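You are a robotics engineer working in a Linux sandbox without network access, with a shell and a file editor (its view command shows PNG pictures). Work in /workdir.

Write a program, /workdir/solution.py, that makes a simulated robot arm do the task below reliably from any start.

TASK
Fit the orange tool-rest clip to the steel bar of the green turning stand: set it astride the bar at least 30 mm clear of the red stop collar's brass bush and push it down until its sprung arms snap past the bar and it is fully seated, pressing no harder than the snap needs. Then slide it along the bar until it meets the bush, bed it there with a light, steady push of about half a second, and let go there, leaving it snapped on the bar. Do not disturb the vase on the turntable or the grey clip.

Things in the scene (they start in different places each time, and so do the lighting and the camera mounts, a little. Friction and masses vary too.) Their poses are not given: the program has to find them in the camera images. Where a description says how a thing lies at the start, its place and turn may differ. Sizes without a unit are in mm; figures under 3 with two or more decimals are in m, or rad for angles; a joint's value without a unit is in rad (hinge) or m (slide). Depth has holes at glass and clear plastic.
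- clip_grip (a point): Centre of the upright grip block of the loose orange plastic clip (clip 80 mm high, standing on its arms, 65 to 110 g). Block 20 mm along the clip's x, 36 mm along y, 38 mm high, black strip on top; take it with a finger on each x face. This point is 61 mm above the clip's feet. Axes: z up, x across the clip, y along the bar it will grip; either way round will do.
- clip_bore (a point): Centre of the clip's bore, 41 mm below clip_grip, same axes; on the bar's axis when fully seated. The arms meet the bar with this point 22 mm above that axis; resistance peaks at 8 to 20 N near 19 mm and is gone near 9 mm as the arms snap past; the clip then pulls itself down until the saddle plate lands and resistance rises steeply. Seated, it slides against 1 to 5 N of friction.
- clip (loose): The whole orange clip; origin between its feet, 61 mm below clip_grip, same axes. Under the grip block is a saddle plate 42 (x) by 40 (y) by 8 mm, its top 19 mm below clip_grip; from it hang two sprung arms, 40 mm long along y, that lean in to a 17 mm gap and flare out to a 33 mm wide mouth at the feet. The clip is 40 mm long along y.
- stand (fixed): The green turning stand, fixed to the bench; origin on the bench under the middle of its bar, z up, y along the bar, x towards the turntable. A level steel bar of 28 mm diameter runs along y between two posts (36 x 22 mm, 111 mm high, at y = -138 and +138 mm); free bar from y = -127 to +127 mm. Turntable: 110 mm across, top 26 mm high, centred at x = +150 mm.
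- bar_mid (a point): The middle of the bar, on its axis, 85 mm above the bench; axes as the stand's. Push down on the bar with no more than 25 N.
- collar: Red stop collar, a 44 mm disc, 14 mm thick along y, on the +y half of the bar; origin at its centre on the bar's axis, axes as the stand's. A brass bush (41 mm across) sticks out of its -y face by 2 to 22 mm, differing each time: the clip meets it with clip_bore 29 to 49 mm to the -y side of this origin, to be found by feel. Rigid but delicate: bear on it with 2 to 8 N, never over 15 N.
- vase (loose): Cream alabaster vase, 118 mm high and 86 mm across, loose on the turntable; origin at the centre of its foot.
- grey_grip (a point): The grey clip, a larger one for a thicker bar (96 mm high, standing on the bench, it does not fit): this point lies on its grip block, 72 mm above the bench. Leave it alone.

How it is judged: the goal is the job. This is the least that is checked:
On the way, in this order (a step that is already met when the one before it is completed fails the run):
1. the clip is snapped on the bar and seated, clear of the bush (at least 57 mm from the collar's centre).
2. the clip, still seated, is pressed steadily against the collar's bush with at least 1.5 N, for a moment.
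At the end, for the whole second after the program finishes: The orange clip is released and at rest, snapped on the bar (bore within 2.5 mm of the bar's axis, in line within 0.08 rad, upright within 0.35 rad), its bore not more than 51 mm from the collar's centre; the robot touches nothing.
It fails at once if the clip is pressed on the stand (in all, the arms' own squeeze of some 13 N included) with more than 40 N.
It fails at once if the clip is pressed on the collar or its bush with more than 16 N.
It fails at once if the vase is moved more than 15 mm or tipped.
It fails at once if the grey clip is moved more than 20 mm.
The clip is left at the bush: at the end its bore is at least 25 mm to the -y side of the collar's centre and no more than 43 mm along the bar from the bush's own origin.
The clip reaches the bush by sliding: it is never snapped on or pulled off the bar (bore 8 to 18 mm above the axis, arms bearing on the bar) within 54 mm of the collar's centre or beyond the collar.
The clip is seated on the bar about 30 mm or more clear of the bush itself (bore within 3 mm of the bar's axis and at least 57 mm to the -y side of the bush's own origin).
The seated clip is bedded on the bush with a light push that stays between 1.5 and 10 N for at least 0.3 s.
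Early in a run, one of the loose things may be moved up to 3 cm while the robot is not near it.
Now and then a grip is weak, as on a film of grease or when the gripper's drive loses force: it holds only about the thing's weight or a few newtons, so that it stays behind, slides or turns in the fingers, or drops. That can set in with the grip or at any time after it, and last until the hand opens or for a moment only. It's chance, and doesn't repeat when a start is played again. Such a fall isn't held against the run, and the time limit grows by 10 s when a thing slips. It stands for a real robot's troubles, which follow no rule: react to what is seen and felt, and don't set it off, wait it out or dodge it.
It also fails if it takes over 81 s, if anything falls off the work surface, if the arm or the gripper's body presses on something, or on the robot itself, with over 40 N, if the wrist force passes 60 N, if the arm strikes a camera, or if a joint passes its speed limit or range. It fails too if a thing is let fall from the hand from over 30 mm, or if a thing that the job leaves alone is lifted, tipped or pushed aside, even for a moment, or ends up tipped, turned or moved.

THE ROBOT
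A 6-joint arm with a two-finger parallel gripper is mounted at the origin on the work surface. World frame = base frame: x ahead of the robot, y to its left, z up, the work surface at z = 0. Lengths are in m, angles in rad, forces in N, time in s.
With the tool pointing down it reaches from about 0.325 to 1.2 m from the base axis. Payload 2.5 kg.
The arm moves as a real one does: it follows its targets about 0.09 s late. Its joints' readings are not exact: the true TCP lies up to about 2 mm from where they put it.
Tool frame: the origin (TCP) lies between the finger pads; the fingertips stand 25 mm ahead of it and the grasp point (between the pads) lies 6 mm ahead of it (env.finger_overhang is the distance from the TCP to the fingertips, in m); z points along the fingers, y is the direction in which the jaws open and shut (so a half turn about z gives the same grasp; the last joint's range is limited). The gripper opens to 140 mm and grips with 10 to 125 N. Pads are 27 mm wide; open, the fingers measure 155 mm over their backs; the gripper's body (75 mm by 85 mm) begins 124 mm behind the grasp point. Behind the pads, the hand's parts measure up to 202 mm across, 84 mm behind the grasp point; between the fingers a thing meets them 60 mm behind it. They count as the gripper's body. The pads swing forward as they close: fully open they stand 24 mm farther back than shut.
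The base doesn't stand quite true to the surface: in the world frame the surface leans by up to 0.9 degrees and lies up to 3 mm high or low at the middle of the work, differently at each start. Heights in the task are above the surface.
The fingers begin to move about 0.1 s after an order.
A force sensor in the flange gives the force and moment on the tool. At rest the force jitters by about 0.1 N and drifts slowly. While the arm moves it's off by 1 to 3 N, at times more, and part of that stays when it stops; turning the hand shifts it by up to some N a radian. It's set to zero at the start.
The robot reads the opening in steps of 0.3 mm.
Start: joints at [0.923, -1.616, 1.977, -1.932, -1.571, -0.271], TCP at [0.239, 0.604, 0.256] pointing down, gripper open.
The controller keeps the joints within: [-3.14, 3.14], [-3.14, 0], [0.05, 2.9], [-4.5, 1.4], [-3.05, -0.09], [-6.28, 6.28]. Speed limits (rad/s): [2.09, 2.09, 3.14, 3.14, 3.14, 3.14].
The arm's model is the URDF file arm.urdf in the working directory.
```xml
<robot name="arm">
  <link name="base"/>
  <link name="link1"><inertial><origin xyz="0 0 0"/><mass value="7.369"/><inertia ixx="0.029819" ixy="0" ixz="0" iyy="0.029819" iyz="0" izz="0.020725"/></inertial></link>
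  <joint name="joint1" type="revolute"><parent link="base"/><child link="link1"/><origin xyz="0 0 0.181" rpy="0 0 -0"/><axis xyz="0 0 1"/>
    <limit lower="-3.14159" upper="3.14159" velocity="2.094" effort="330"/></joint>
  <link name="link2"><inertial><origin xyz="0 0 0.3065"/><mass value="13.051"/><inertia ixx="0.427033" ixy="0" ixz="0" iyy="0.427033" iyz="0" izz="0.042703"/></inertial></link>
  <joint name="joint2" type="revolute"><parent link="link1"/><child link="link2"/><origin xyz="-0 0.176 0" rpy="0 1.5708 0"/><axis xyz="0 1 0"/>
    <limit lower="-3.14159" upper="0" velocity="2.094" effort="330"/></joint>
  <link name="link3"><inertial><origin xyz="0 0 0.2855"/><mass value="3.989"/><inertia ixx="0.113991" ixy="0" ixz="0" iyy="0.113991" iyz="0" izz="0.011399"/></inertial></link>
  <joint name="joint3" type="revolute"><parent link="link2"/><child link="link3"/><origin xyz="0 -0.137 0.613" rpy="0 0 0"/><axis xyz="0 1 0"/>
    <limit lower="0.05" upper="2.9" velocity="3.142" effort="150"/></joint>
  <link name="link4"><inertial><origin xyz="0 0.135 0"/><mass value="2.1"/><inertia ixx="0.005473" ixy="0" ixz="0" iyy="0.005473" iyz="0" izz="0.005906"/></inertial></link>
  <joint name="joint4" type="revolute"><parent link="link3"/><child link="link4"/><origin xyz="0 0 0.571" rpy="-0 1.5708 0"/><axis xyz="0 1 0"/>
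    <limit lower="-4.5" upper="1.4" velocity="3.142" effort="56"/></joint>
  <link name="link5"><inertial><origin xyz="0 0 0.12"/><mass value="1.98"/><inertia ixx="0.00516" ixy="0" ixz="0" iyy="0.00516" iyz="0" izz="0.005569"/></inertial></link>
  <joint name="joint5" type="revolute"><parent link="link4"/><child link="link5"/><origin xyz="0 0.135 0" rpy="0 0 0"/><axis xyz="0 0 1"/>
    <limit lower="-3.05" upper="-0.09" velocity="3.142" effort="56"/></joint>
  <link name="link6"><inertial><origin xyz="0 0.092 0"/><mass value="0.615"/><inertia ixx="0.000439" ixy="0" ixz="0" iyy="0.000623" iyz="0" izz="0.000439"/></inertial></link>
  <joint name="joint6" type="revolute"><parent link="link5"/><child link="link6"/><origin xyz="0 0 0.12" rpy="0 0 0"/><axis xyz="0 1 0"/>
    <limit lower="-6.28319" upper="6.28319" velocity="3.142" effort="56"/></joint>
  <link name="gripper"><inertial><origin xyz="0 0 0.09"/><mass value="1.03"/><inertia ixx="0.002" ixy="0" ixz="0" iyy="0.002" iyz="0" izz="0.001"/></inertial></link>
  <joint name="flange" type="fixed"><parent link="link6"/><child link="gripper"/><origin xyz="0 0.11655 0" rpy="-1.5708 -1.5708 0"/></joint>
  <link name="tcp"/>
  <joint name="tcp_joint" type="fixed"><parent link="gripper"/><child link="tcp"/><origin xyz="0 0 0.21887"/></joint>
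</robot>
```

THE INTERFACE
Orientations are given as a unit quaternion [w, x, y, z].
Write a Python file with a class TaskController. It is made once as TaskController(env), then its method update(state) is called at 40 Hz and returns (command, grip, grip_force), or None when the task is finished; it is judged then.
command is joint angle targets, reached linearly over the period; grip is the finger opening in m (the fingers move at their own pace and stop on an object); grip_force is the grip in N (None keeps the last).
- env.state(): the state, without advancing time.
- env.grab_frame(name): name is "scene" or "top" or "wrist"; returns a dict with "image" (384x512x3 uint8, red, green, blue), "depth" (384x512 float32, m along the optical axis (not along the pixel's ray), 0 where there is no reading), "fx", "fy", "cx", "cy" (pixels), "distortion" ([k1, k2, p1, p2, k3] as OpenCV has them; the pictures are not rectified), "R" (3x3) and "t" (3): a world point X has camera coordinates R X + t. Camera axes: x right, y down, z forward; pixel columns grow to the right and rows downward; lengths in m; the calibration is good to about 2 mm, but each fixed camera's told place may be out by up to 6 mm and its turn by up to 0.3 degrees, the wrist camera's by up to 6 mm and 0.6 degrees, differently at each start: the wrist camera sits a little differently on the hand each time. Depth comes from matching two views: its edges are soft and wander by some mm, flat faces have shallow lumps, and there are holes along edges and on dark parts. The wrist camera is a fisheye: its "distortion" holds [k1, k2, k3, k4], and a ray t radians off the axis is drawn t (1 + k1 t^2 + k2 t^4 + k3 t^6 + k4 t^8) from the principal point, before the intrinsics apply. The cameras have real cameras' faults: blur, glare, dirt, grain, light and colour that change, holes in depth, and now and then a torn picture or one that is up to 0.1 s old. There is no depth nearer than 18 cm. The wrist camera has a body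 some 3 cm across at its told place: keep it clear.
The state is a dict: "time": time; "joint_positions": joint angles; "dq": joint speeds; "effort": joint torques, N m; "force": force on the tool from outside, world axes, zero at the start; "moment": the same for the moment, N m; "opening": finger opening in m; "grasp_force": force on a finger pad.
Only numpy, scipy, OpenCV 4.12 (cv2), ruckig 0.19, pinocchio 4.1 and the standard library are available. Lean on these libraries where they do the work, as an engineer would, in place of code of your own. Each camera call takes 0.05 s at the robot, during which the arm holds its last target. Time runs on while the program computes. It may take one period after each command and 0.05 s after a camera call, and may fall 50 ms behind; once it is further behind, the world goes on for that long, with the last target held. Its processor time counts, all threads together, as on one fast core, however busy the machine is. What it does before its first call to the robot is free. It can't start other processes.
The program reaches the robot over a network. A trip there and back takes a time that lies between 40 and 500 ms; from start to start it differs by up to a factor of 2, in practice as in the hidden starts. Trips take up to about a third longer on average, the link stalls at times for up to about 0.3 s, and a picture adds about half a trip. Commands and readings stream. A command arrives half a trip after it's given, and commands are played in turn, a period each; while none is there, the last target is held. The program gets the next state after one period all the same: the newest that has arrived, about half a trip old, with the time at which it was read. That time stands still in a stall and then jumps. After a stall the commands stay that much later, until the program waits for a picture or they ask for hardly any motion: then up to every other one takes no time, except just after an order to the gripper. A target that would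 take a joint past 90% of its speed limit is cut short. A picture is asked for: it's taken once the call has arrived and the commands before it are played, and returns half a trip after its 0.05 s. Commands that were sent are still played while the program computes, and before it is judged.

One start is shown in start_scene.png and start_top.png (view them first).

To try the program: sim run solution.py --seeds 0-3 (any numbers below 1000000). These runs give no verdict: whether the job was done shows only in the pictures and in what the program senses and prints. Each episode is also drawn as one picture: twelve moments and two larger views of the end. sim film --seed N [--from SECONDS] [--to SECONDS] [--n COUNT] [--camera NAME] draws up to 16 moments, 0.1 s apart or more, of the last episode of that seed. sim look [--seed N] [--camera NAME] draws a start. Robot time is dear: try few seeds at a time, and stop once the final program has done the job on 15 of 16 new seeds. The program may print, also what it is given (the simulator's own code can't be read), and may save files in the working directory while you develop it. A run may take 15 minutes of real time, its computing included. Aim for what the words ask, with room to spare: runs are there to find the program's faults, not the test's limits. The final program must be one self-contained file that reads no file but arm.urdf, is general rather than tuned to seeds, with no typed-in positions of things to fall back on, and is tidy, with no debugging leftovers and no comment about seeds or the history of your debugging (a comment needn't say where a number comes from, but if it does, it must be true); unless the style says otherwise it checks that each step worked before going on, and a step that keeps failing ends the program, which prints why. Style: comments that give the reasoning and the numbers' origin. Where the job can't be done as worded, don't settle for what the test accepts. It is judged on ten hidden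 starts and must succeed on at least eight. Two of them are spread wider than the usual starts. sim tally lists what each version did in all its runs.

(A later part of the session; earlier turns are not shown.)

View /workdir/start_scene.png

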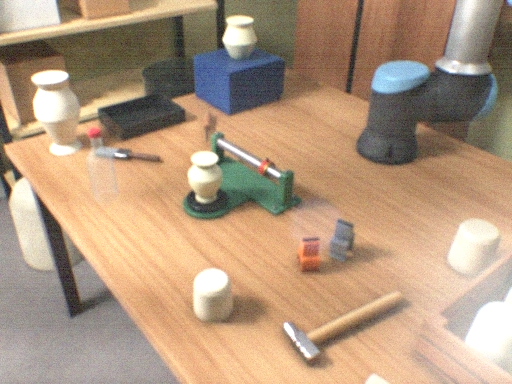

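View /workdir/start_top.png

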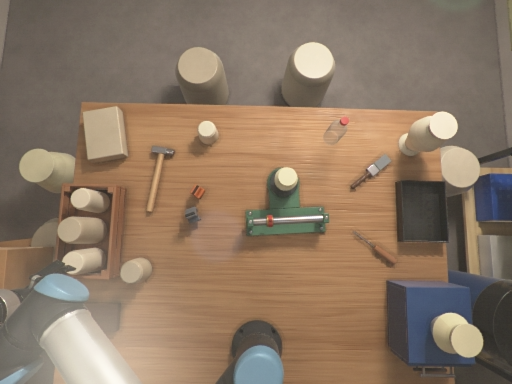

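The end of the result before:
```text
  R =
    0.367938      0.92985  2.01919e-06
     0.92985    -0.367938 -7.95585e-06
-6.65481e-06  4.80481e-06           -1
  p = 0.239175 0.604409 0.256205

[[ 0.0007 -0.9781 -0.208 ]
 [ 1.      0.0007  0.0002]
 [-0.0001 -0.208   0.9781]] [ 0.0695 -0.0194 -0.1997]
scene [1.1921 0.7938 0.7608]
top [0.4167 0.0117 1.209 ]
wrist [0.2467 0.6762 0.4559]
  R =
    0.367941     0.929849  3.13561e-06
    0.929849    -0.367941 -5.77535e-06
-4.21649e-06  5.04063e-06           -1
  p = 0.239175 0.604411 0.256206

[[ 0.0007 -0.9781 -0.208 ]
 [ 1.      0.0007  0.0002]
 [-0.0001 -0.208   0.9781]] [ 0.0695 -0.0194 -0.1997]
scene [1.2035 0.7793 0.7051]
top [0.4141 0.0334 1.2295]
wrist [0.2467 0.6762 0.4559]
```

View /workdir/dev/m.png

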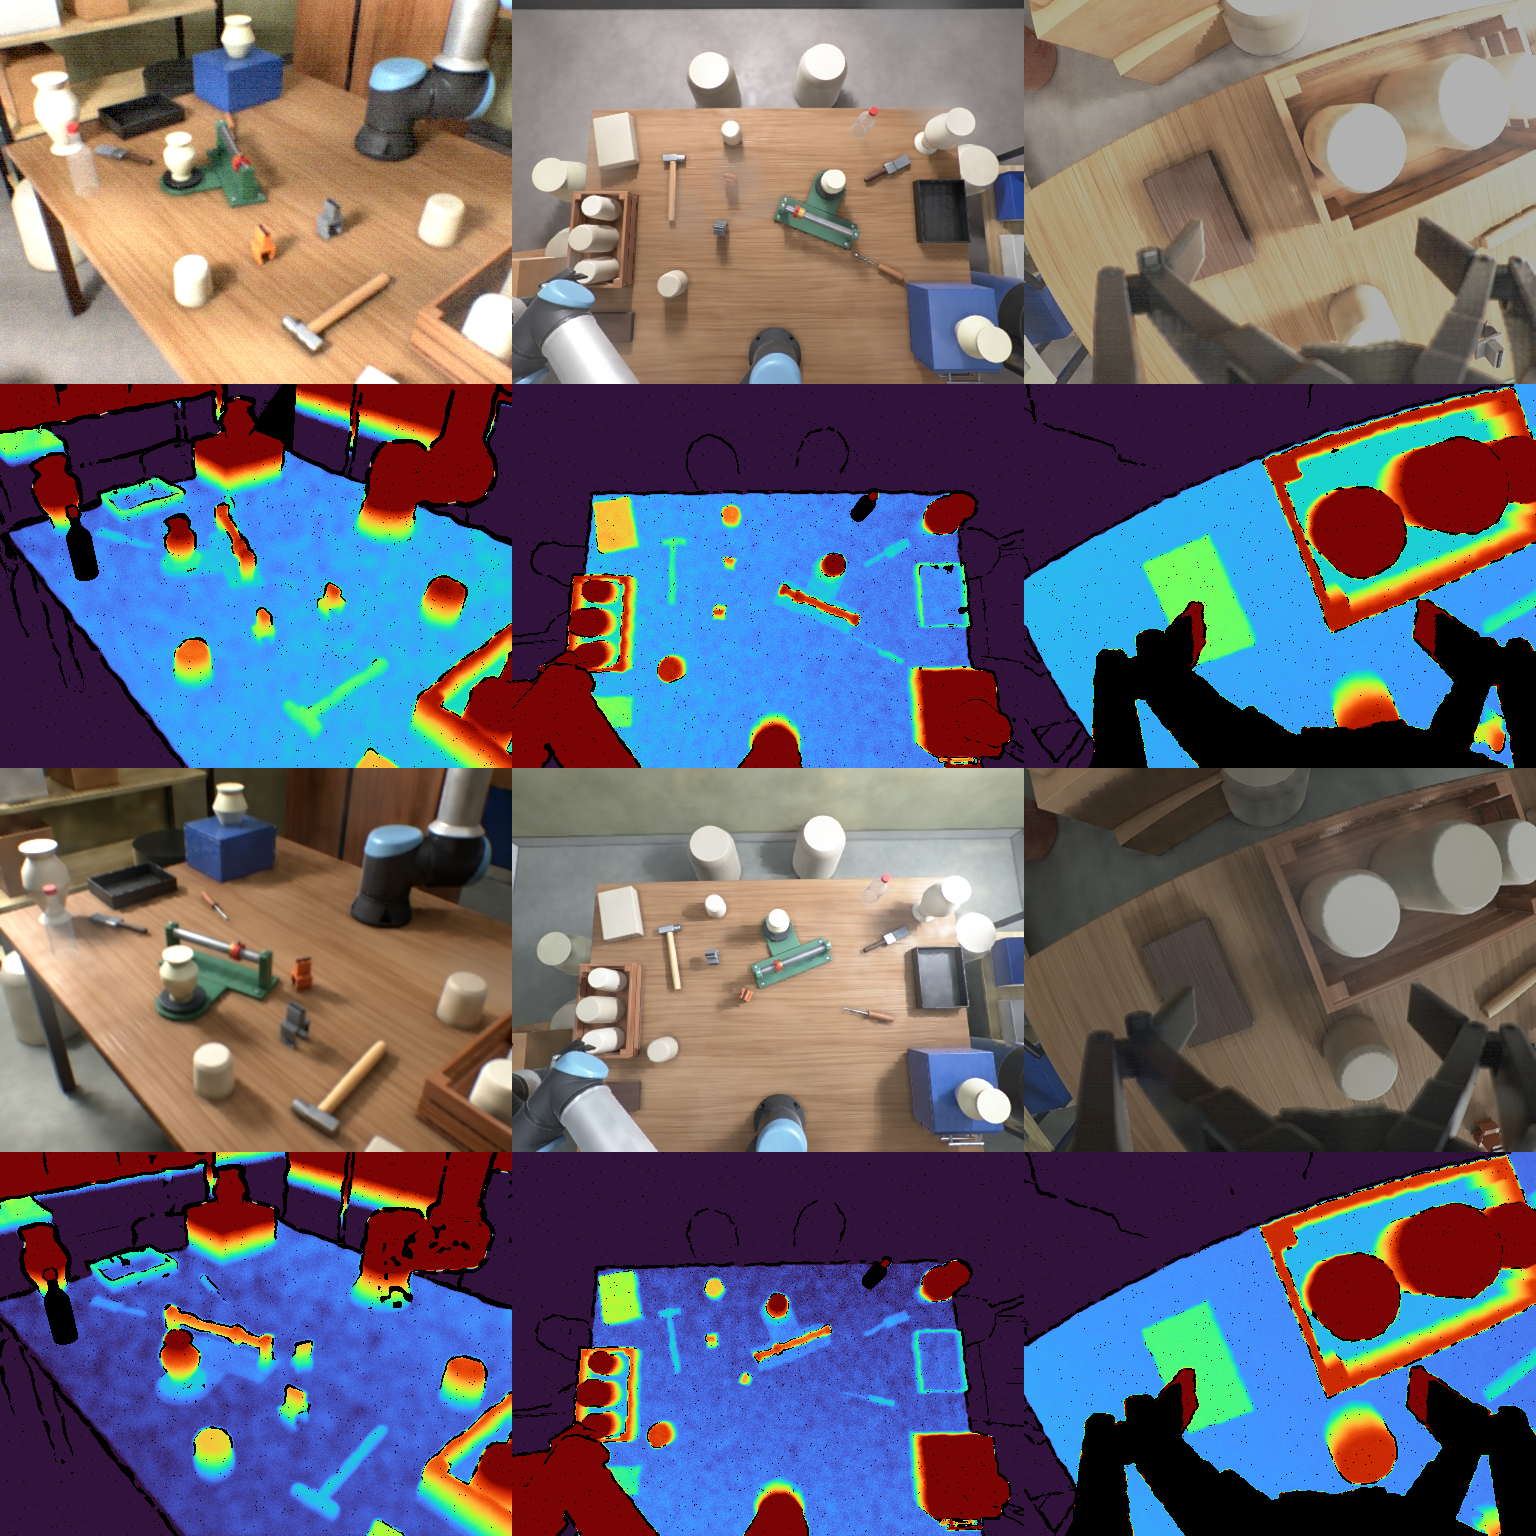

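```bash
cd /workdir; cat > dev/base.py <<'E'
import cv2
import numpy as np
import pinocchio as pin
from scipy.optimize import least_squares
from scipy.spatial.transform import Rotation
cv2.setNumThreads(1)
DT=0.025
UP=np.array([0,0,1.])
def unit(v): return v/np.linalg.norm(v)
def frame_from(z,y,origin):
    z=unit(z); x=unit(np.cross(y,z))
    return pin.SE3(np.column_stack([x,np.cross(z,x),z]),np.array(origin,float))
def tool_down(pos,xdir,up=UP):
    return frame_from(-up,np.cross(-up,xdir),pos)
class Arm:
    def __init__(self):
        self.model=pin.buildModelFromUrdf('arm.urdf'); self.data=self.model.createData(); self.tcp=self.model.getFrameId('tcp')
    def fk(self,q):
        pin.framesForwardKinematics(self.model,self.data,np.asarray(q)); return self.data.oMf[self.tcp].copy()
    def ik(self,T,q):
        for _ in range(20):
            e=pin.log6(self.fk(q).actInv(T)).vector
            if np.abs(e).max()<1e-7: break
            q=q+np.linalg.solve(pin.computeFrameJacobian(self.model,self.data,q,self.tcp),e)
        return q
RAYS={}
def cloud(f,name):
    if name not in RAYS:
        u,v=np.meshgrid(np.arange(512.),np.arange(384.));p=np.dstack([u,v]).reshape(-1,1,2)
        K=np.array([[f['fx'],0,f['cx']],[0,f['fy'],f['cy']],[0,0,1]])
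        n=(cv2.fisheye.undistortPoints if name=='wrist' else cv2.undistortPoints)(p,K,np.array(f['distortion'])).reshape(384,512,2)
        RAYS[name]=np.dstack([n,np.ones((384,512))])
    return (RAYS[name]*f['depth'][...,None]-f['t'])@f['R']
def plane(P,ok):
    p=P[::4,::4][ok[::4,::4]]; p=p[np.abs(p[:,2])<0.04]
    A=np.c_[p[:,:2],np.ones(len(p))]; c=np.array([0,0,np.median(p[:,2])])
    for tol in(.015,.008,.005,.004):
        k=np.abs(A@c-p[:,2])<tol; c=np.linalg.lstsq(A[k],p[k,2],rcond=None)[0]
    return c
def coarse(top,scene):
    V=[]
    for f,n in((top,'top'),(scene,'scene')):
        P=cloud(f,n);ok=f['depth']>0;c=plane(P,ok);h=np.where(ok,P[...,2]-P[...,:2]@c[:2]-c[2],-1)
        V.append((P,h,f['image'].astype(float)))
    P,h,im=V[0]
    m=cv2.morphologyEx((h>.04).astype('u1'),cv2.MORPH_CLOSE,np.ones((3,3)))
    n,lab=cv2.connectedComponents(m);clips=[];st=None
    for i in range(1,n):
        k=(lab==i)&(h>.04)
        if k.sum()<20: continue
        (cx,cy),wh,a=cv2.minAreaRect(P[k][:,:2].astype('f4'));H=np.percentile(h[k],95)
        if max(wh)<.08 and .055<H<.11:
            sc=[]
            for Q,g,I in V:
                kk=(np.hypot(Q[...,0]-cx,Q[...,1]-cy)<.035)&(g>.025);c=I[kk].mean(0);sc.append((c[0]-c[1])/(c[0]+c[1]))
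            print('cand',cx,cy,wh,H,sc);clips.append((sum(sc),np.array([cx,cy,0])))
        if .25<max(wh)<.35 and min(wh)<.08 and .085<H<.13:
            p=P[k][:,:2];d=np.linalg.svd(p-p.mean(0),full_matrices=False)[2][0]
            print('stand',cx,cy,wh,H)
            st=frame_from(UP,np.r_[d*np.sign(d[1]),0],[cx,cy,0])
    return max(clips,key=lambda c:c[0])[1],st
E
cat dev/base.py > dev/cap1.py; cat >> dev/cap1.py <<'E'
import pickle
class TaskController:
    def __init__(s,env):
        s.env=env;s.arm=Arm();s.g=s.run();s.q=None;s.grip=.14;s.log=[]
    def update(s,st):
        s.st=st
        if s.q is None: s.q=np.array(st['joint_positions']);s.T=s.arm.fk(s.q)
        try: next(s.g)
        except StopIteration: return None
        return s.q,s.grip,40
    def move(s,T,dur):
        T0=s.T;w=pin.log3(T.rotation@T0.rotation.T);n=int(dur/DT)
        for i in range(1,n+1):
            u=i/n;u=u**3*(10-15*u+6*u*u)
            s.T=pin.SE3(pin.exp3(w*u)@T0.rotation,T0.translation+u*(T.translation-T0.translation));s.q=s.arm.ik(s.T,s.q);yield
        for i in range(10): yield
    def grab(s,tag,c='wrist'):
        f=s.env.grab_frame(c);s.log.append((tag,f,s.env.state(),s.q));return f
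    def run(s):
        top=s.grab('top','top');clip,st=coarse(top,s.grab('scene','scene'))
        y=st.rotation[:,1]
        yield from s.move(tool_down(st.translation+UP*.18,y),2.5)
        s.grab('sA');s.grab('sA2')
        y2=pin.exp3(UP*3.1)@y
        yield from s.move(tool_down(st.translation+UP*.18,y2),2.4)
        s.grab('sB')
        yield from s.move(tool_down(clip+UP*.18,y2),1.5)
        yield from s.move(tool_down(clip+UP*.125,y2),.6)
        s.grab('cB')
        yield from s.move(tool_down(clip+UP*.125,y),2.4)
        s.grab('cA');s.grab('cA2')
        s.grip=0.02
        yield from s.move(tool_down(clip+UP*.2,y),1.4)
        s.grab('f20')
        s.grip=0.0
        for i in range(20): yield
        s.grab('f0')
        fn='dev/c1_%d.pkl'%(abs(hash(float(top['t'][0])))%100000);print(fn)
        pickle.dump(s.log,open(fn,'wb'))
E
sim run dev/cap1.py --seeds 0-1;sim run dev/cap1.py --seeds 9-11
```

```text
seed 0: ran (16.47 s, 0.12 s of it while the program computed)
  peaks (forces smoothed over 0.04 s; joint_speed as a share of its limit): {'wrist_N': 1.59, 'joint_speed': 0.77}
  printed:
    cand 0.8357101082801819 0.16569137573242188 (0.07828063517808914, 0.07692229747772217) 0.08190929317722742 [np.float64(0.008698058386754633), np.float64(0.000623362686614256)]
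    cand 0.6534273624420166 0.17287597060203552 (0.04132683202624321, 0.03293052688241005) 0.0815507028662816 [np.float64(0.12530274769633362), np.float64(0.22746137504193006)]
    stand 0.48450517654418945 -0.16815322637557983 (0.314685195684433, 0.046448588371276855) 0.10687119301099045
    cand 0.4646519124507904 0.20600757002830505 (0.04947776347398758, 0.04822966828942299) 0.09208722123563136 [np.float64(0.010393041397702026), np.float64(0.00526744196925609)]
    dev/c1_46768.pkl
seed 1: ran (16.36 s, 0.09 s of it while the program computed)
  peaks (forces smoothed over 0.04 s; joint_speed as a share of its limit): {'wrist_N': 1.78, 'joint_speed': 0.77}
  printed:
    cand 0.823401153087616 0.24948453903198242 (0.07134561240673065, 0.06973724812269211) 0.08313031834077059 [np.float64(0.00546956825322936), np.float64(0.032349809124148775)]
    stand 0.596932590007782 -0.05645473301410675 (0.04445469379425049, 0.3043070137500763) 0.10742986671816002
    cand 0.6131991147994995 0.25828149914741516 (0.049223270267248154, 0.04148663207888603) 0.09416577326670438 [np.float64(-0.005852735962378897), np.float64(0.025586427767679373)]
    cand 0.4646283686161041 0.12585921585559845 (0.03563462570309639, 0.04072950780391693) 0.08452618875612852 [np.float64(0.19181505779443916), np.float64(0.3384592501058365)]
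    dev/c1_40256.pkl
seed 0 drawn, picture: /workdir/pics/film_4_0.png
seed 1 drawn, picture: /workdir/pics/film_4_1.png
2 run
seed 9: ran (16.71 s, 0.12 s of it while the program computed)
  peaks (forces smoothed over 0.04 s; joint_speed as a share of its limit): {'wrist_N': 1.39, 'joint_speed': 0.77}
  printed:
    cand 0.8300144076347351 0.2181953489780426 (0.0772804319858551, 0.0754513293504715) 0.0833203161798081 [np.float64(0.003919377945164728), np.float64(0.018685142944724446)]
    cand 0.6572805643081665 0.23965966701507568 (0.05536820739507675, 0.045599840581417084) 0.09382714387209412 [np.float64(0.017709904734351432), np.float64(0.04445660298843311)]
    stand 0.4458111822605133 -0.030878141522407532 (0.04521464928984642, 0.31913381814956665) 0.10611739910522716
    cand 0.44445565342903137 0.22900016605854034 (0.04168037325143814, 0.03980865329504013) 0.08367025850018472 [np.float64(0.13169638544906587), np.float64(0.30840131108756197)]
    dev/c1_89280.pkl
seed 10: ran (16.18 s, 0.1 s of it while the program computed)
  peaks (forces smoothed over 0.04 s; joint_speed as a share of its limit): {'wrist_N': 3.8, 'joint_speed': 0.77}
  printed:
    cand 0.8081867098808289 0.18984775245189667 (0.07667732983827591, 0.07275829464197159) 0.08409658479698698 [np.float64(0.010624320208831846), np.float64(0.0005840634125990645)]
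    cand 0.6570092439651489 0.25226029753685 (0.04862572252750397, 0.0414247065782547) 0.09203218274507849 [np.float64(0.039974639404026), np.float64(0.02649773509076671)]
    cand 0.5657040476799011 0.2759475111961365 (0.042130112648010254, 0.03282717615365982) 0.08142911624919377 [np.float64(0.24651867074061054), np.float64(0.300089543329022)]
    stand 0.462552011013031 -0.15828491747379303 (0.3187950849533081, 0.049897246062755585) 0.10623630018073357
    dev/c1_31665.pkl
seed 11: ran (16.7 s, 0.08 s of it while the program computed)
  peaks (forces smoothed over 0.04 s; joint_speed as a share of its limit): {'wrist_N': 2.21, 'joint_speed': 0.88}
  printed:
    stand 0.43434953689575195 -0.2381548434495926 (0.323758602142334, 0.048453833907842636) 0.10751058036044933
    cand 0.47747179865837097 0.17632120847702026 (0.03754317760467529, 0.03175861015915871) 0.08213253311996335 [np.float64(0.045980713487297036), np.float64(0.3654355653178144)]
    cand 0.4291481673717499 0.2531137764453888 (0.043782901018857956, 0.04677059128880501) 0.09201229710872225 [np.float64(-0.01664707333710689), np.float64(0.03286398522707603)]
    dev/c1_37056.pkl
seed 9 drawn, picture: /workdir/pics/film_7_9.png
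seed 10 drawn, picture: /workdir/pics/film_7_10.png
seed 11 drawn, picture: /workdir/pics/film_7_11.png
3 run
```

```bash
cd /workdir; cat > dev/b.py <<'E'
import sys;sys.path.insert(0,'dev')
from base import *
import pickle,glob
rows=[];rows2=[]
for n in (46768,40256,89280,31665,37056):
    L={t:(f,s) for t,f,s,q in pickle.load(open(f'dev/c1_{n}.pkl','rb'))}
    def pair(t):
        f=L[t][0];P=cloud(f,'wrist');z=cv2.applyColorMap(np.clip((P[...,2]+.01)/.13*255,0,255).astype('u1'),cv2.COLORMAP_TURBO);z[f['depth']==0]=0
        return [f['image'][...,::-1],z]
    rows.append(np.hstack(pair('sA')+pair('f20')[:1]))
    rows2.append(np.hstack([cv2.resize(i[135:255,220:340],None,fx=3,fy=3,interpolation=0) for i in pair('cA')+pair('cA2')[1:]+pair('cB')]))
cv2.imwrite('dev/m.png',np.vstack(rows));cv2.imwrite('dev/m2.png',np.vstack(rows2))
E
python3 dev/b.py
```

View /workdir/dev/m.png

View /workdir/dev/m2.png

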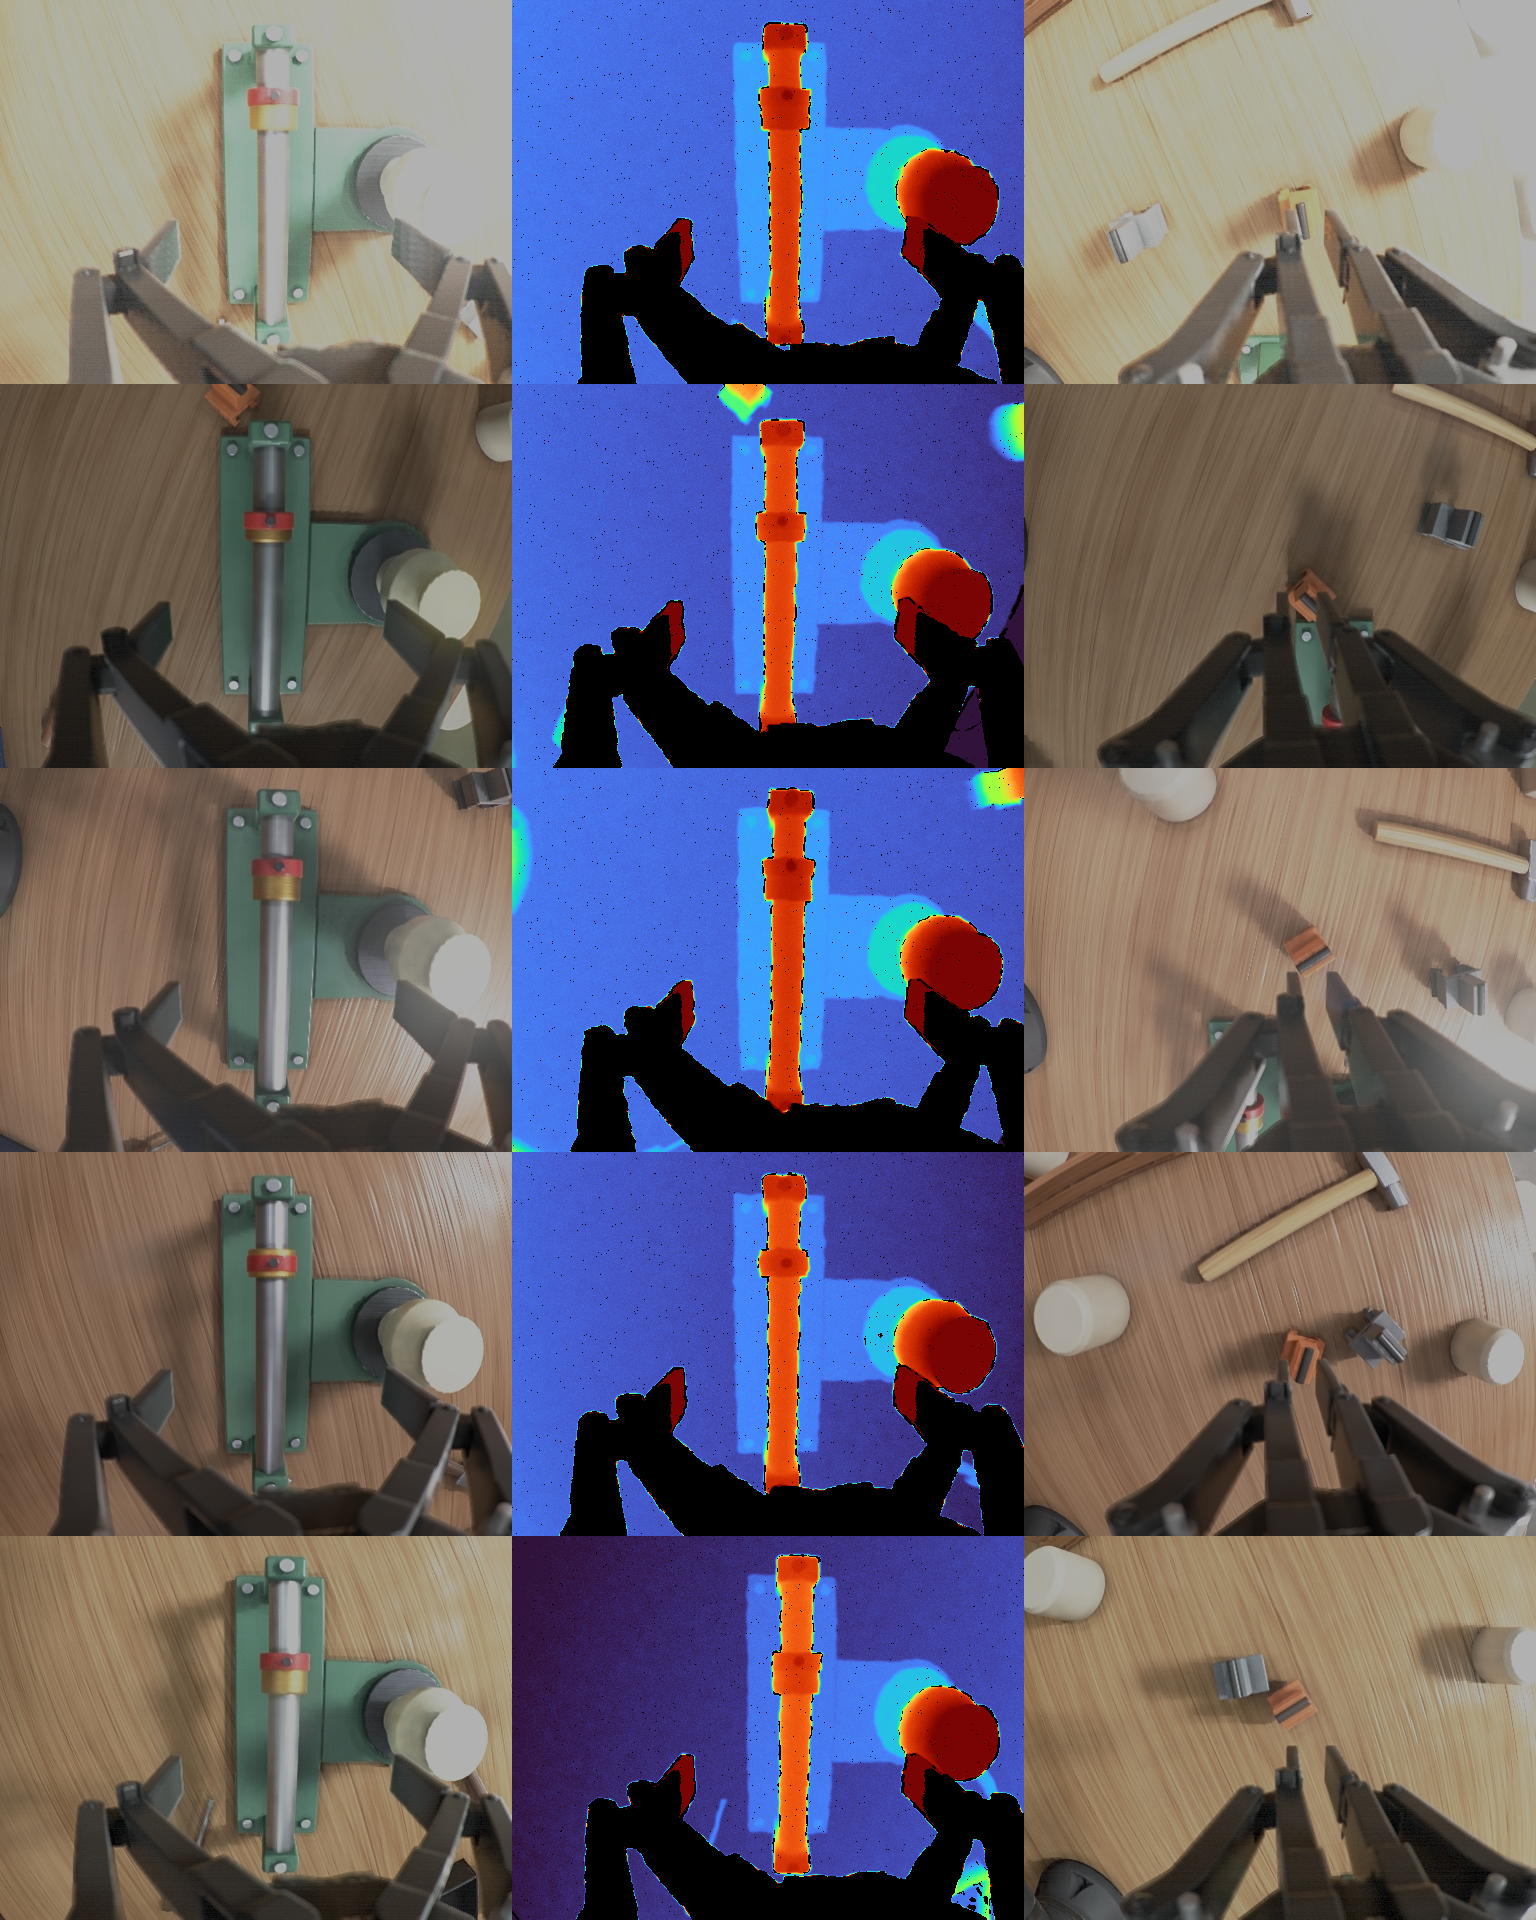

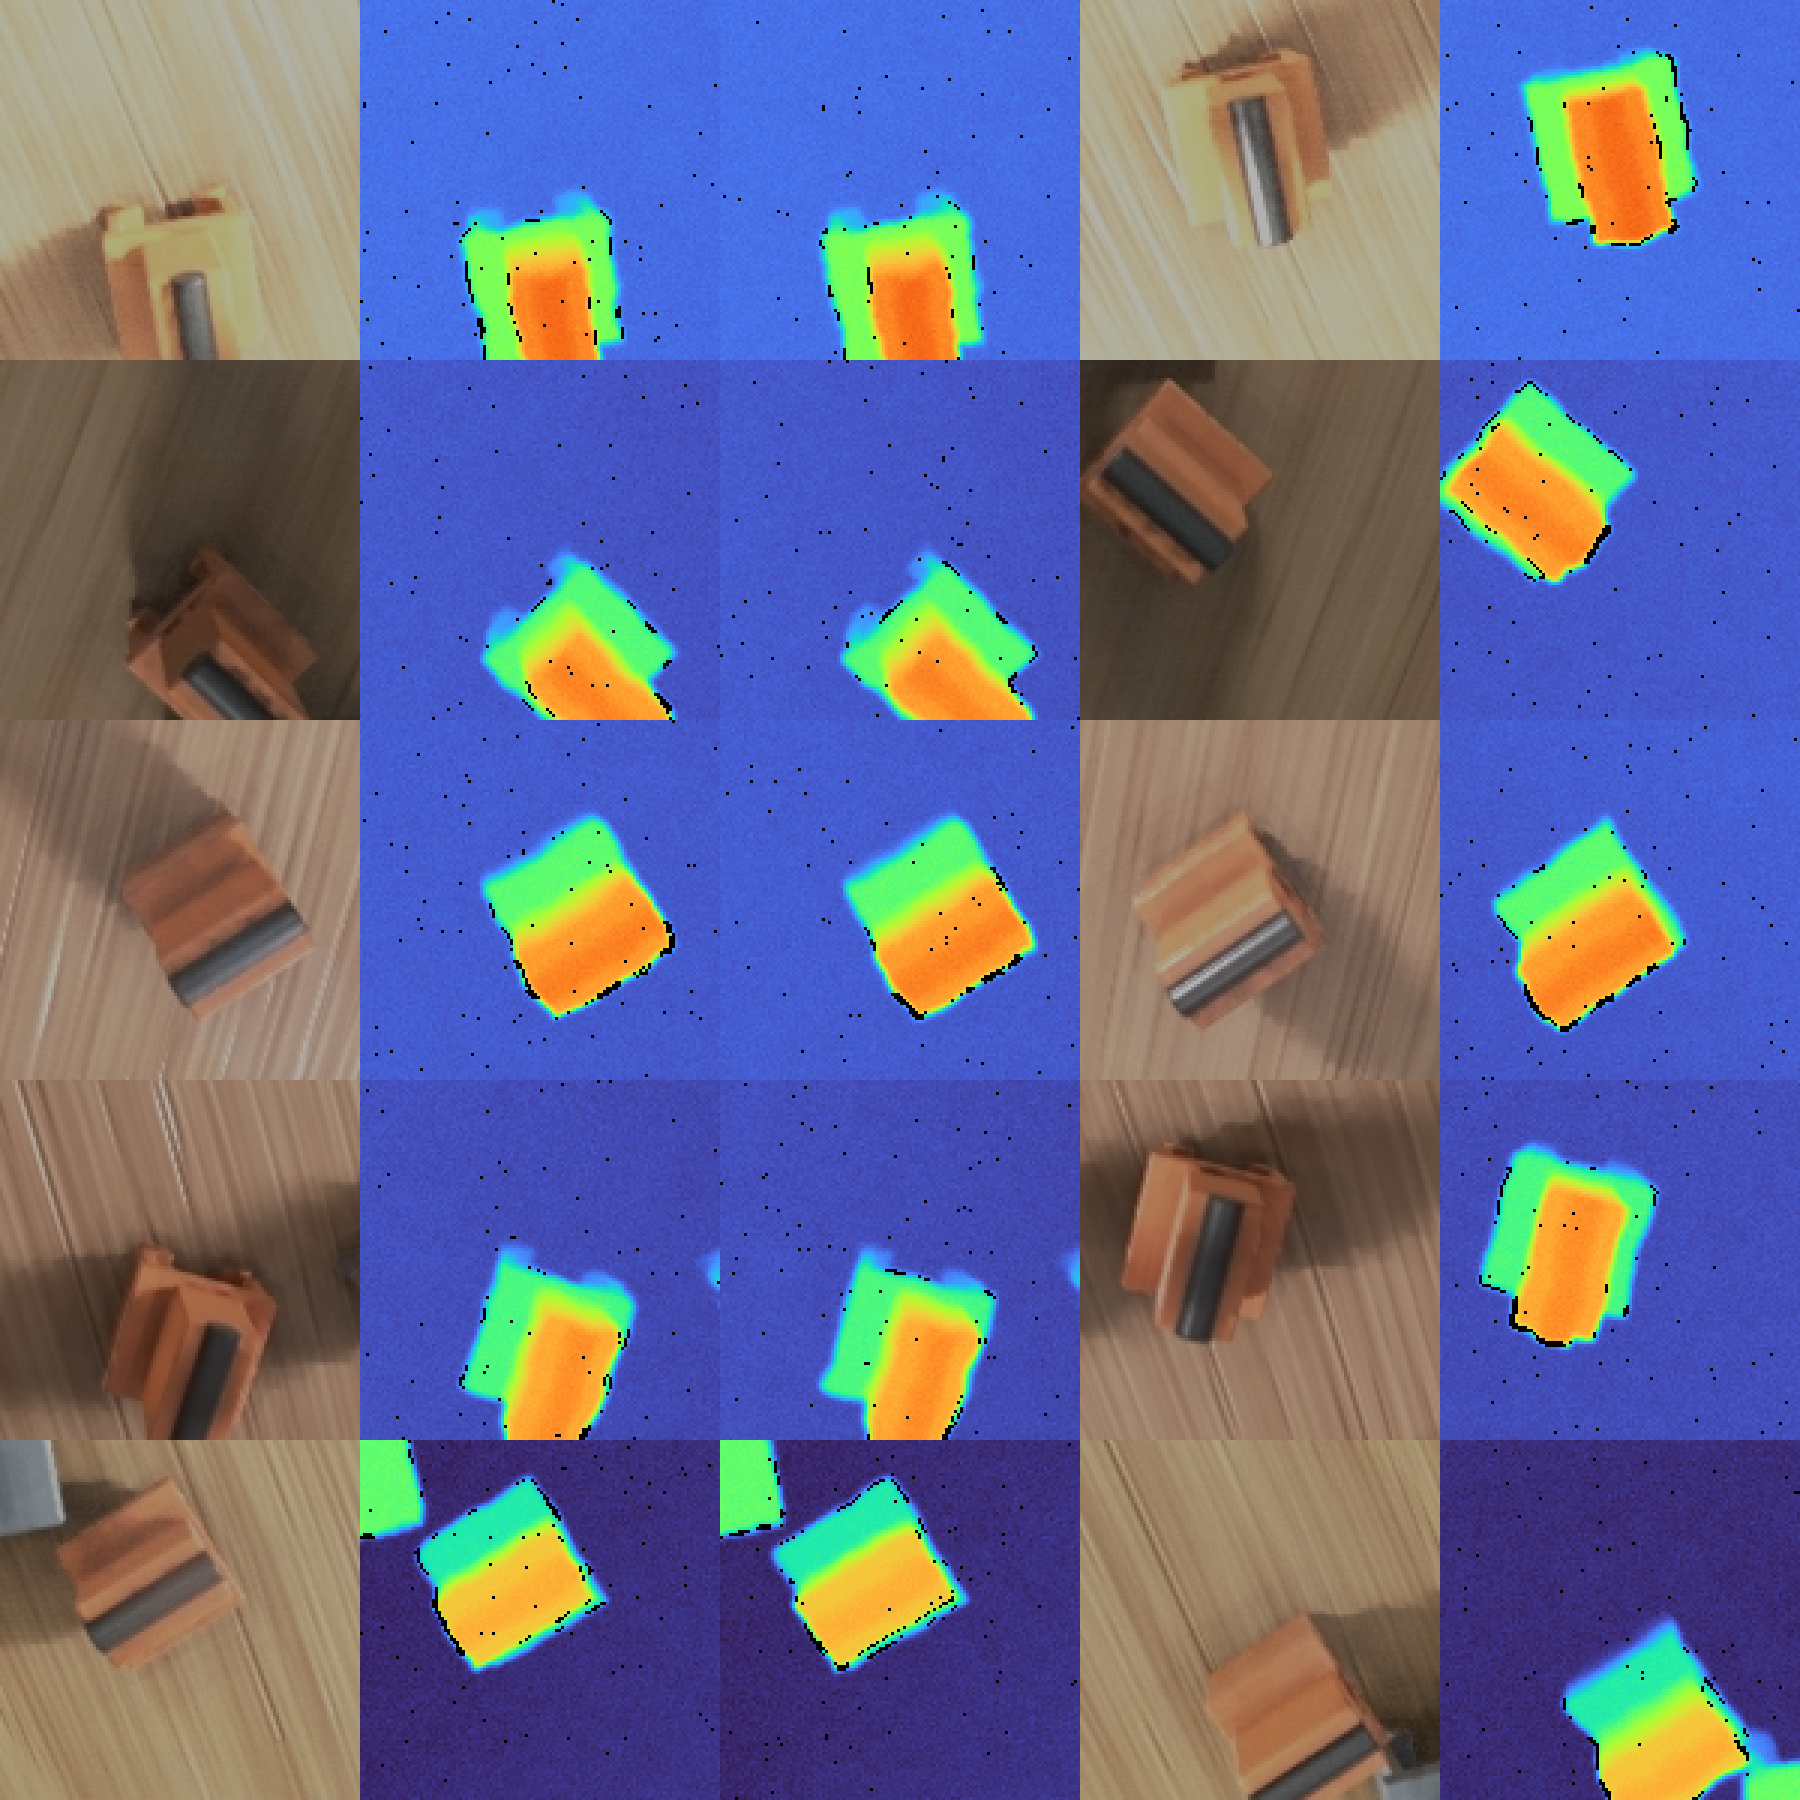

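```bash
cd /workdir; cat > dev/c.py <<'E'
import sys;sys.path.insert(0,'dev')
from base import *
import pickle,io,contextlib
np.set_printoptions(precision=2,suppress=True,linewidth=200)
arm=Arm()
rows=[]
for n in (46768,40256,89280,31665,37056):
    L={t:(f,s,q) for t,f,s,q in pickle.load(open(f'dev/c1_{n}.pkl','rb'))}
    with contextlib.redirect_stdout(io.StringIO()): clip,st=coarse(L['top'][0],L['scene'][0])
    print('==',n)
    img=np.zeros((260,1800,3),'u1')
    for t,col in(('sA',(0,255,0)),('sA2',None),('sB',(0,0,255))):
        f,s,q=L[t];P=cloud(f,'wrist');ok=f['depth']>0;c=plane(P,ok)
        T=arm.fk(s['joint_positions'])
        Q=(P-st.translation)@st.rotation;h=P[...,2]-P[...,:2]@c[:2]-c[2]
        k=ok&(abs(Q[...,0])<.03)&(Q[...,1]>-.11)&(Q[...,1]<.0)&(h>.092)&(h<.11);p=Q[k]
        r=least_squares(lambda a:np.hypot(p[:,0]-a[0]-a[1]*p[:,1],p[:,2]-a[2]-a[3]*p[:,1])-a[4],[p[:,0].mean(),0,p[:,2].mean()-.012,0,.014],loss='soft_l1',f_scale=.0005)
        k=ok&(abs(Q[...,0])<.035)&(abs(Q[...,1])<.11)&(h>.085)&(h<.12);p=Q[k];l=np.polyfit(p[:,1],p[:,0],1)
        k=ok&(abs(Q[...,0])<.035)&(abs(Q[...,1])>.125)&(abs(Q[...,1])<.155)&(h>.105)&(h<.12)
        print(t,'cyl',r.x*1e3,'sil',l[::-1]*1e3,'plane',st.rotation[:2,:2].T@c[:2]*1e3,round((c@[*st.translation[:2],1])*1e3,2),'post',round(np.median(h[k])*1e3,2),'trk',(T.translation-arm.fk(q).translation)*1e3, 'F',s['force'])
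        F=(P-T.translation)@T.rotation
        o=[]
        for sg in(1,-1):
            k=ok&(abs(F[...,0])<.03)&(abs(F[...,1]-sg*.07)<.02)&(F[...,2]<.012);p=F[k]
            o+=[np.r_[np.median(p,0)[:2],np.percentile(p[:,2],[90,97])]*1e3]
            if col:
                for a in p: img[int(130+a[2]*4000),int(1400+sg*50+(a[1]-sg*.07)*4000)]=col;img[int(130+a[2]*4000),min(1799,int(1650+sg*70+(a[0])*4000))]=col
        print('    fingers',*o)
        if col:
            k=ok&(abs(Q[...,0]-l[1]-l[0]*Q[...,1])<.008)&(abs(Q[...,1])<.16)&(h>.08)&(h<.125)
            for a,hh in zip(Q[k],h[k]): img[int((.13-hh)*5000),int(650+a[1]*4000)]=col
    rows.append(img)
    for t in('cA','cA2','cB'):
        f,s,q=L[t];P=cloud(f,'wrist');ok=f['depth']>0;c=plane(P,ok);h=P[...,2]-P[...,:2]@c[:2]-c[2]
        k=ok&(np.hypot(*(P-clip)[...,:2].transpose(2,0,1))<.045)&(h>.074)&(h<.09);p=(P[k]-clip)@st.rotation
        d=np.linalg.svd(p[:,:2]-p[:,:2].mean(0),full_matrices=False)[2][0]
        print(t,p.mean(0)*1e3,'h',np.percentile(h[k],[30,50,90])*1e3,np.degrees(np.arctan(d[1]/d[0])),np.array(cv2.minAreaRect(p[:,:2].astype('f4'))[1])*1e3)
cv2.imwrite('dev/m.png',np.vstack(rows))
E
python3 dev/c.py
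```

View /workdir/dev/m.png

```text
== 46768
sA cyl [ -4.02 -11.23  89.91   1.3   13.32] sil [ -4.64 -11.28] plane [-11.82   2.42] 4.65 post 106.25 trk [ 0. -0. -0.] F [-0.38  0.22 -0.09]
    fingers [-1.42 71.94 -6.3   0.78] [  0.82 -68.31  -5.11   4.86]
sA2 cyl [-4.09 -8.83 89.66  1.43 13.49] sil [ -4.56 -11.45] plane [-11.81   2.57] 4.63 post 106.26 trk [ 0. -0.  0.] F [-0.41  0.07  0.11]
    fingers [-1.37 72.   -5.31  2.89] [  1.03 -68.48  -5.4    1.43]
sB cyl [ -5.93 -13.08  89.48   5.3   13.61] sil [-4.97 -7.59] plane [4.76 5.82] 4.6 post 106.49 trk [-0. -0.  0.] F [-2.16 -9.76 -0.16]
    fingers [-1.4  71.9  -5.96  0.62] [  0.92 -68.41  -4.65   3.18]
cA [  3.11 -23.11  88.12] h [79.58 80.89 84.4 ] -79.15425171601146 [18.75 37.74]
cA2 [  3.23 -23.    88.21] h [79.58 80.87 84.48] -80.692047475339 [19.93 37.8 ]
cB [  1.31 -20.76  88.28] h [79.73 81.1  84.49] -79.06282952102293 [19.97 37.54]
== 40256
sA cyl [-8.51  4.99 86.96 -1.54 13.21] sil [-8.89  4.85] plane [-15.59  -1.57] 1.0 post 106.55 trk [-0. -0. -0.] F [1.43 2.73 0.07]
    fingers [ 0.13 66.68 -4.06  4.17] [  0.87 -74.33  -4.94   2.3 ]
sA2 cyl [-8.67  2.99 87.04 -0.51 13.18] sil [-8.93  5.12] plane [-15.49  -1.69] 1.01 post 106.74 trk [ 0. -0. -0.] F [1.5  2.81 0.08]
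    fingers [-0.24 66.63 -3.73  3.9 ] [  0.45 -74.27  -5.59   1.48]
sB cyl [-0.64  4.09 86.8   4.31 13.41] sil [0.18 6.63] plane [-11.17   3.21] 1.1 post 106.45 trk [ 0. -0.  0.] F [-5.83  4.2  -0.13]
    fingers [ 0.22 66.69 -4.89  1.6 ] [  0.27 -74.49  -4.61   1.72]
cA [ 13.37 -25.14  83.71] h [79.84 80.95 84.72] -39.241988243740956 [20.38 32.3 ]
cA2 [ 13.38 -25.3   83.74] h [79.9  81.09 84.62] -40.07897542299384 [20.6  32.21]
cB [ 20.21 -23.28  83.91] h [80.05 81.09 84.86] -42.95553381423025 [20.72 29.64]
== 89280
sA cyl [-2.08 11.33 89.59 -0.38 13.92] sil [-2.97  5.57] plane [-10.83   0.79] 5.07 post 106.44 trk [ 0. -0. -0.] F [-0.12  1.54 -0.77]
    fingers [ 2.42 72.71 -6.35  0.19] [  3.94 -67.21  -2.93   6.41]
sA2 cyl [-2.14 10.83 89.92 -1.97 13.54] sil [-2.98  4.51] plane [-10.8    1.01] 5.07 post 106.35 trk [-0. -0.  0.] F [-0.16  1.66 -0.75]
    fingers [ 3.2  72.61 -6.75  1.64] [  3.41 -67.37  -5.68   3.37]
sB cyl [ -8.03   9.54  90.55 -11.88  13.14] sil [-7.11 10.25] plane [-14.59 -12.06] 4.97 post 106.39 trk [-0. -0. -0.] F [-4.37 -0.16 -0.4 ]
    fingers [ 2.07 72.77 -6.24  1.51] [  3.92 -67.23  -5.08   2.28]
cA [12.12  3.71 84.33] h [79.53 80.84 84.4 ] 33.90807446237434 [36.28 21.53]
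cA2 [12.21  3.8  84.34] h [79.56 80.82 84.29] 33.337365556411825 [35.05 21.2 ]
cB [ 7.76 -1.96 84.29] h [79.55 80.74 84.43] 34.655022709005266 [37.25 21.17]
== 31665
sA cyl [-5.17  3.15 85.12  1.55 13.29] sil [-5.92 -3.19] plane [-16.79  -0.57] -0.75 post 106.4 trk [-0.   -0.01 -0.01] F [-0.14 -0.07  0.18]
    fingers [-0.23 67.05 -1.77  3.55] [  0.16 -73.96  -2.15   4.45]
sA2 cyl [-5.11  7.5  84.82  0.   13.52] sil [-6.07 -0.89] plane [-16.78  -0.42] -0.78 post 106.4 trk [ 0. -0.  0.] F [-0.1   0.15  0.5 ]
    fingers [-0.25 66.83 -1.81  4.4 ] [ -0.2  -73.8   -2.75   5.74]
sB cyl [ 2.87  0.71 84.51 -1.93 13.67] sil [3.29 0.78] plane [-6.95 -0.9 ] -0.68 post 106.7 trk [-0. -0. -0.] F [ 2.23  0.22 -0.  ]
    fingers [-0.52 66.81 -1.89  3.66] [ -0.07 -73.78  -3.34   3.69]
cA [  4.57 -17.82  81.81] h [79.85 81.01 84.84] 72.85903556484035 [39.51 20.49]
cA2 [  4.73 -17.9   81.93] h [79.94 81.27 84.88] 73.89070451513147 [39.09 20.05]
cB [ 13.32 -15.15  82.25] h [80.08 81.56 84.78] 74.34736190019036 [39.32 20.5 ]
== 37056
sA cyl [ 5.5   3.13 82.2  -7.24 13.24] sil [4.61 2.08] plane [15.06 -7.38] -3.58 post 106.55 trk [-0. -0. -0.] F [-0.21 -0.07  0.23]
    fingers [-2.53 72.85 -3.21  2.91] [ -0.66 -67.91  -3.64   1.45]
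sA2 cyl [ 5.78  8.32 82.09 -6.46 13.45] sil [4.52 1.62] plane [15.04 -7.52] -3.58 post 106.53 trk [ 0.  0. -0.] F [-0.23 -0.06 -0.24]
    fingers [-2.21 72.68 -3.38  3.15] [ -0.93 -67.84  -2.82   5.1 ]
sB cyl [-0.79  9.43 81.47 -7.73 13.85] sil [-0.27  7.1 ] plane [-2.08 -3.76] -3.49 post 106.07 trk [-0. -0.  0.] F [0.4  3.05 0.25]
    fingers [-3.14 72.74 -3.98  1.78] [ -1.27 -67.77  -2.93   5.61]
cA [-7.77 19.99 75.83] h [80.04 81.31 84.85] 33.27541534345075 [35.88 21.22]
cA2 [-7.63 20.12 75.84] h [79.99 81.42 84.85] 32.70731130206354 [35.47 21.37]
cB [-12.24  25.93  75.87] h [79.86 81.03 84.77] 32.15391033287122 [36.88 21.71]
```

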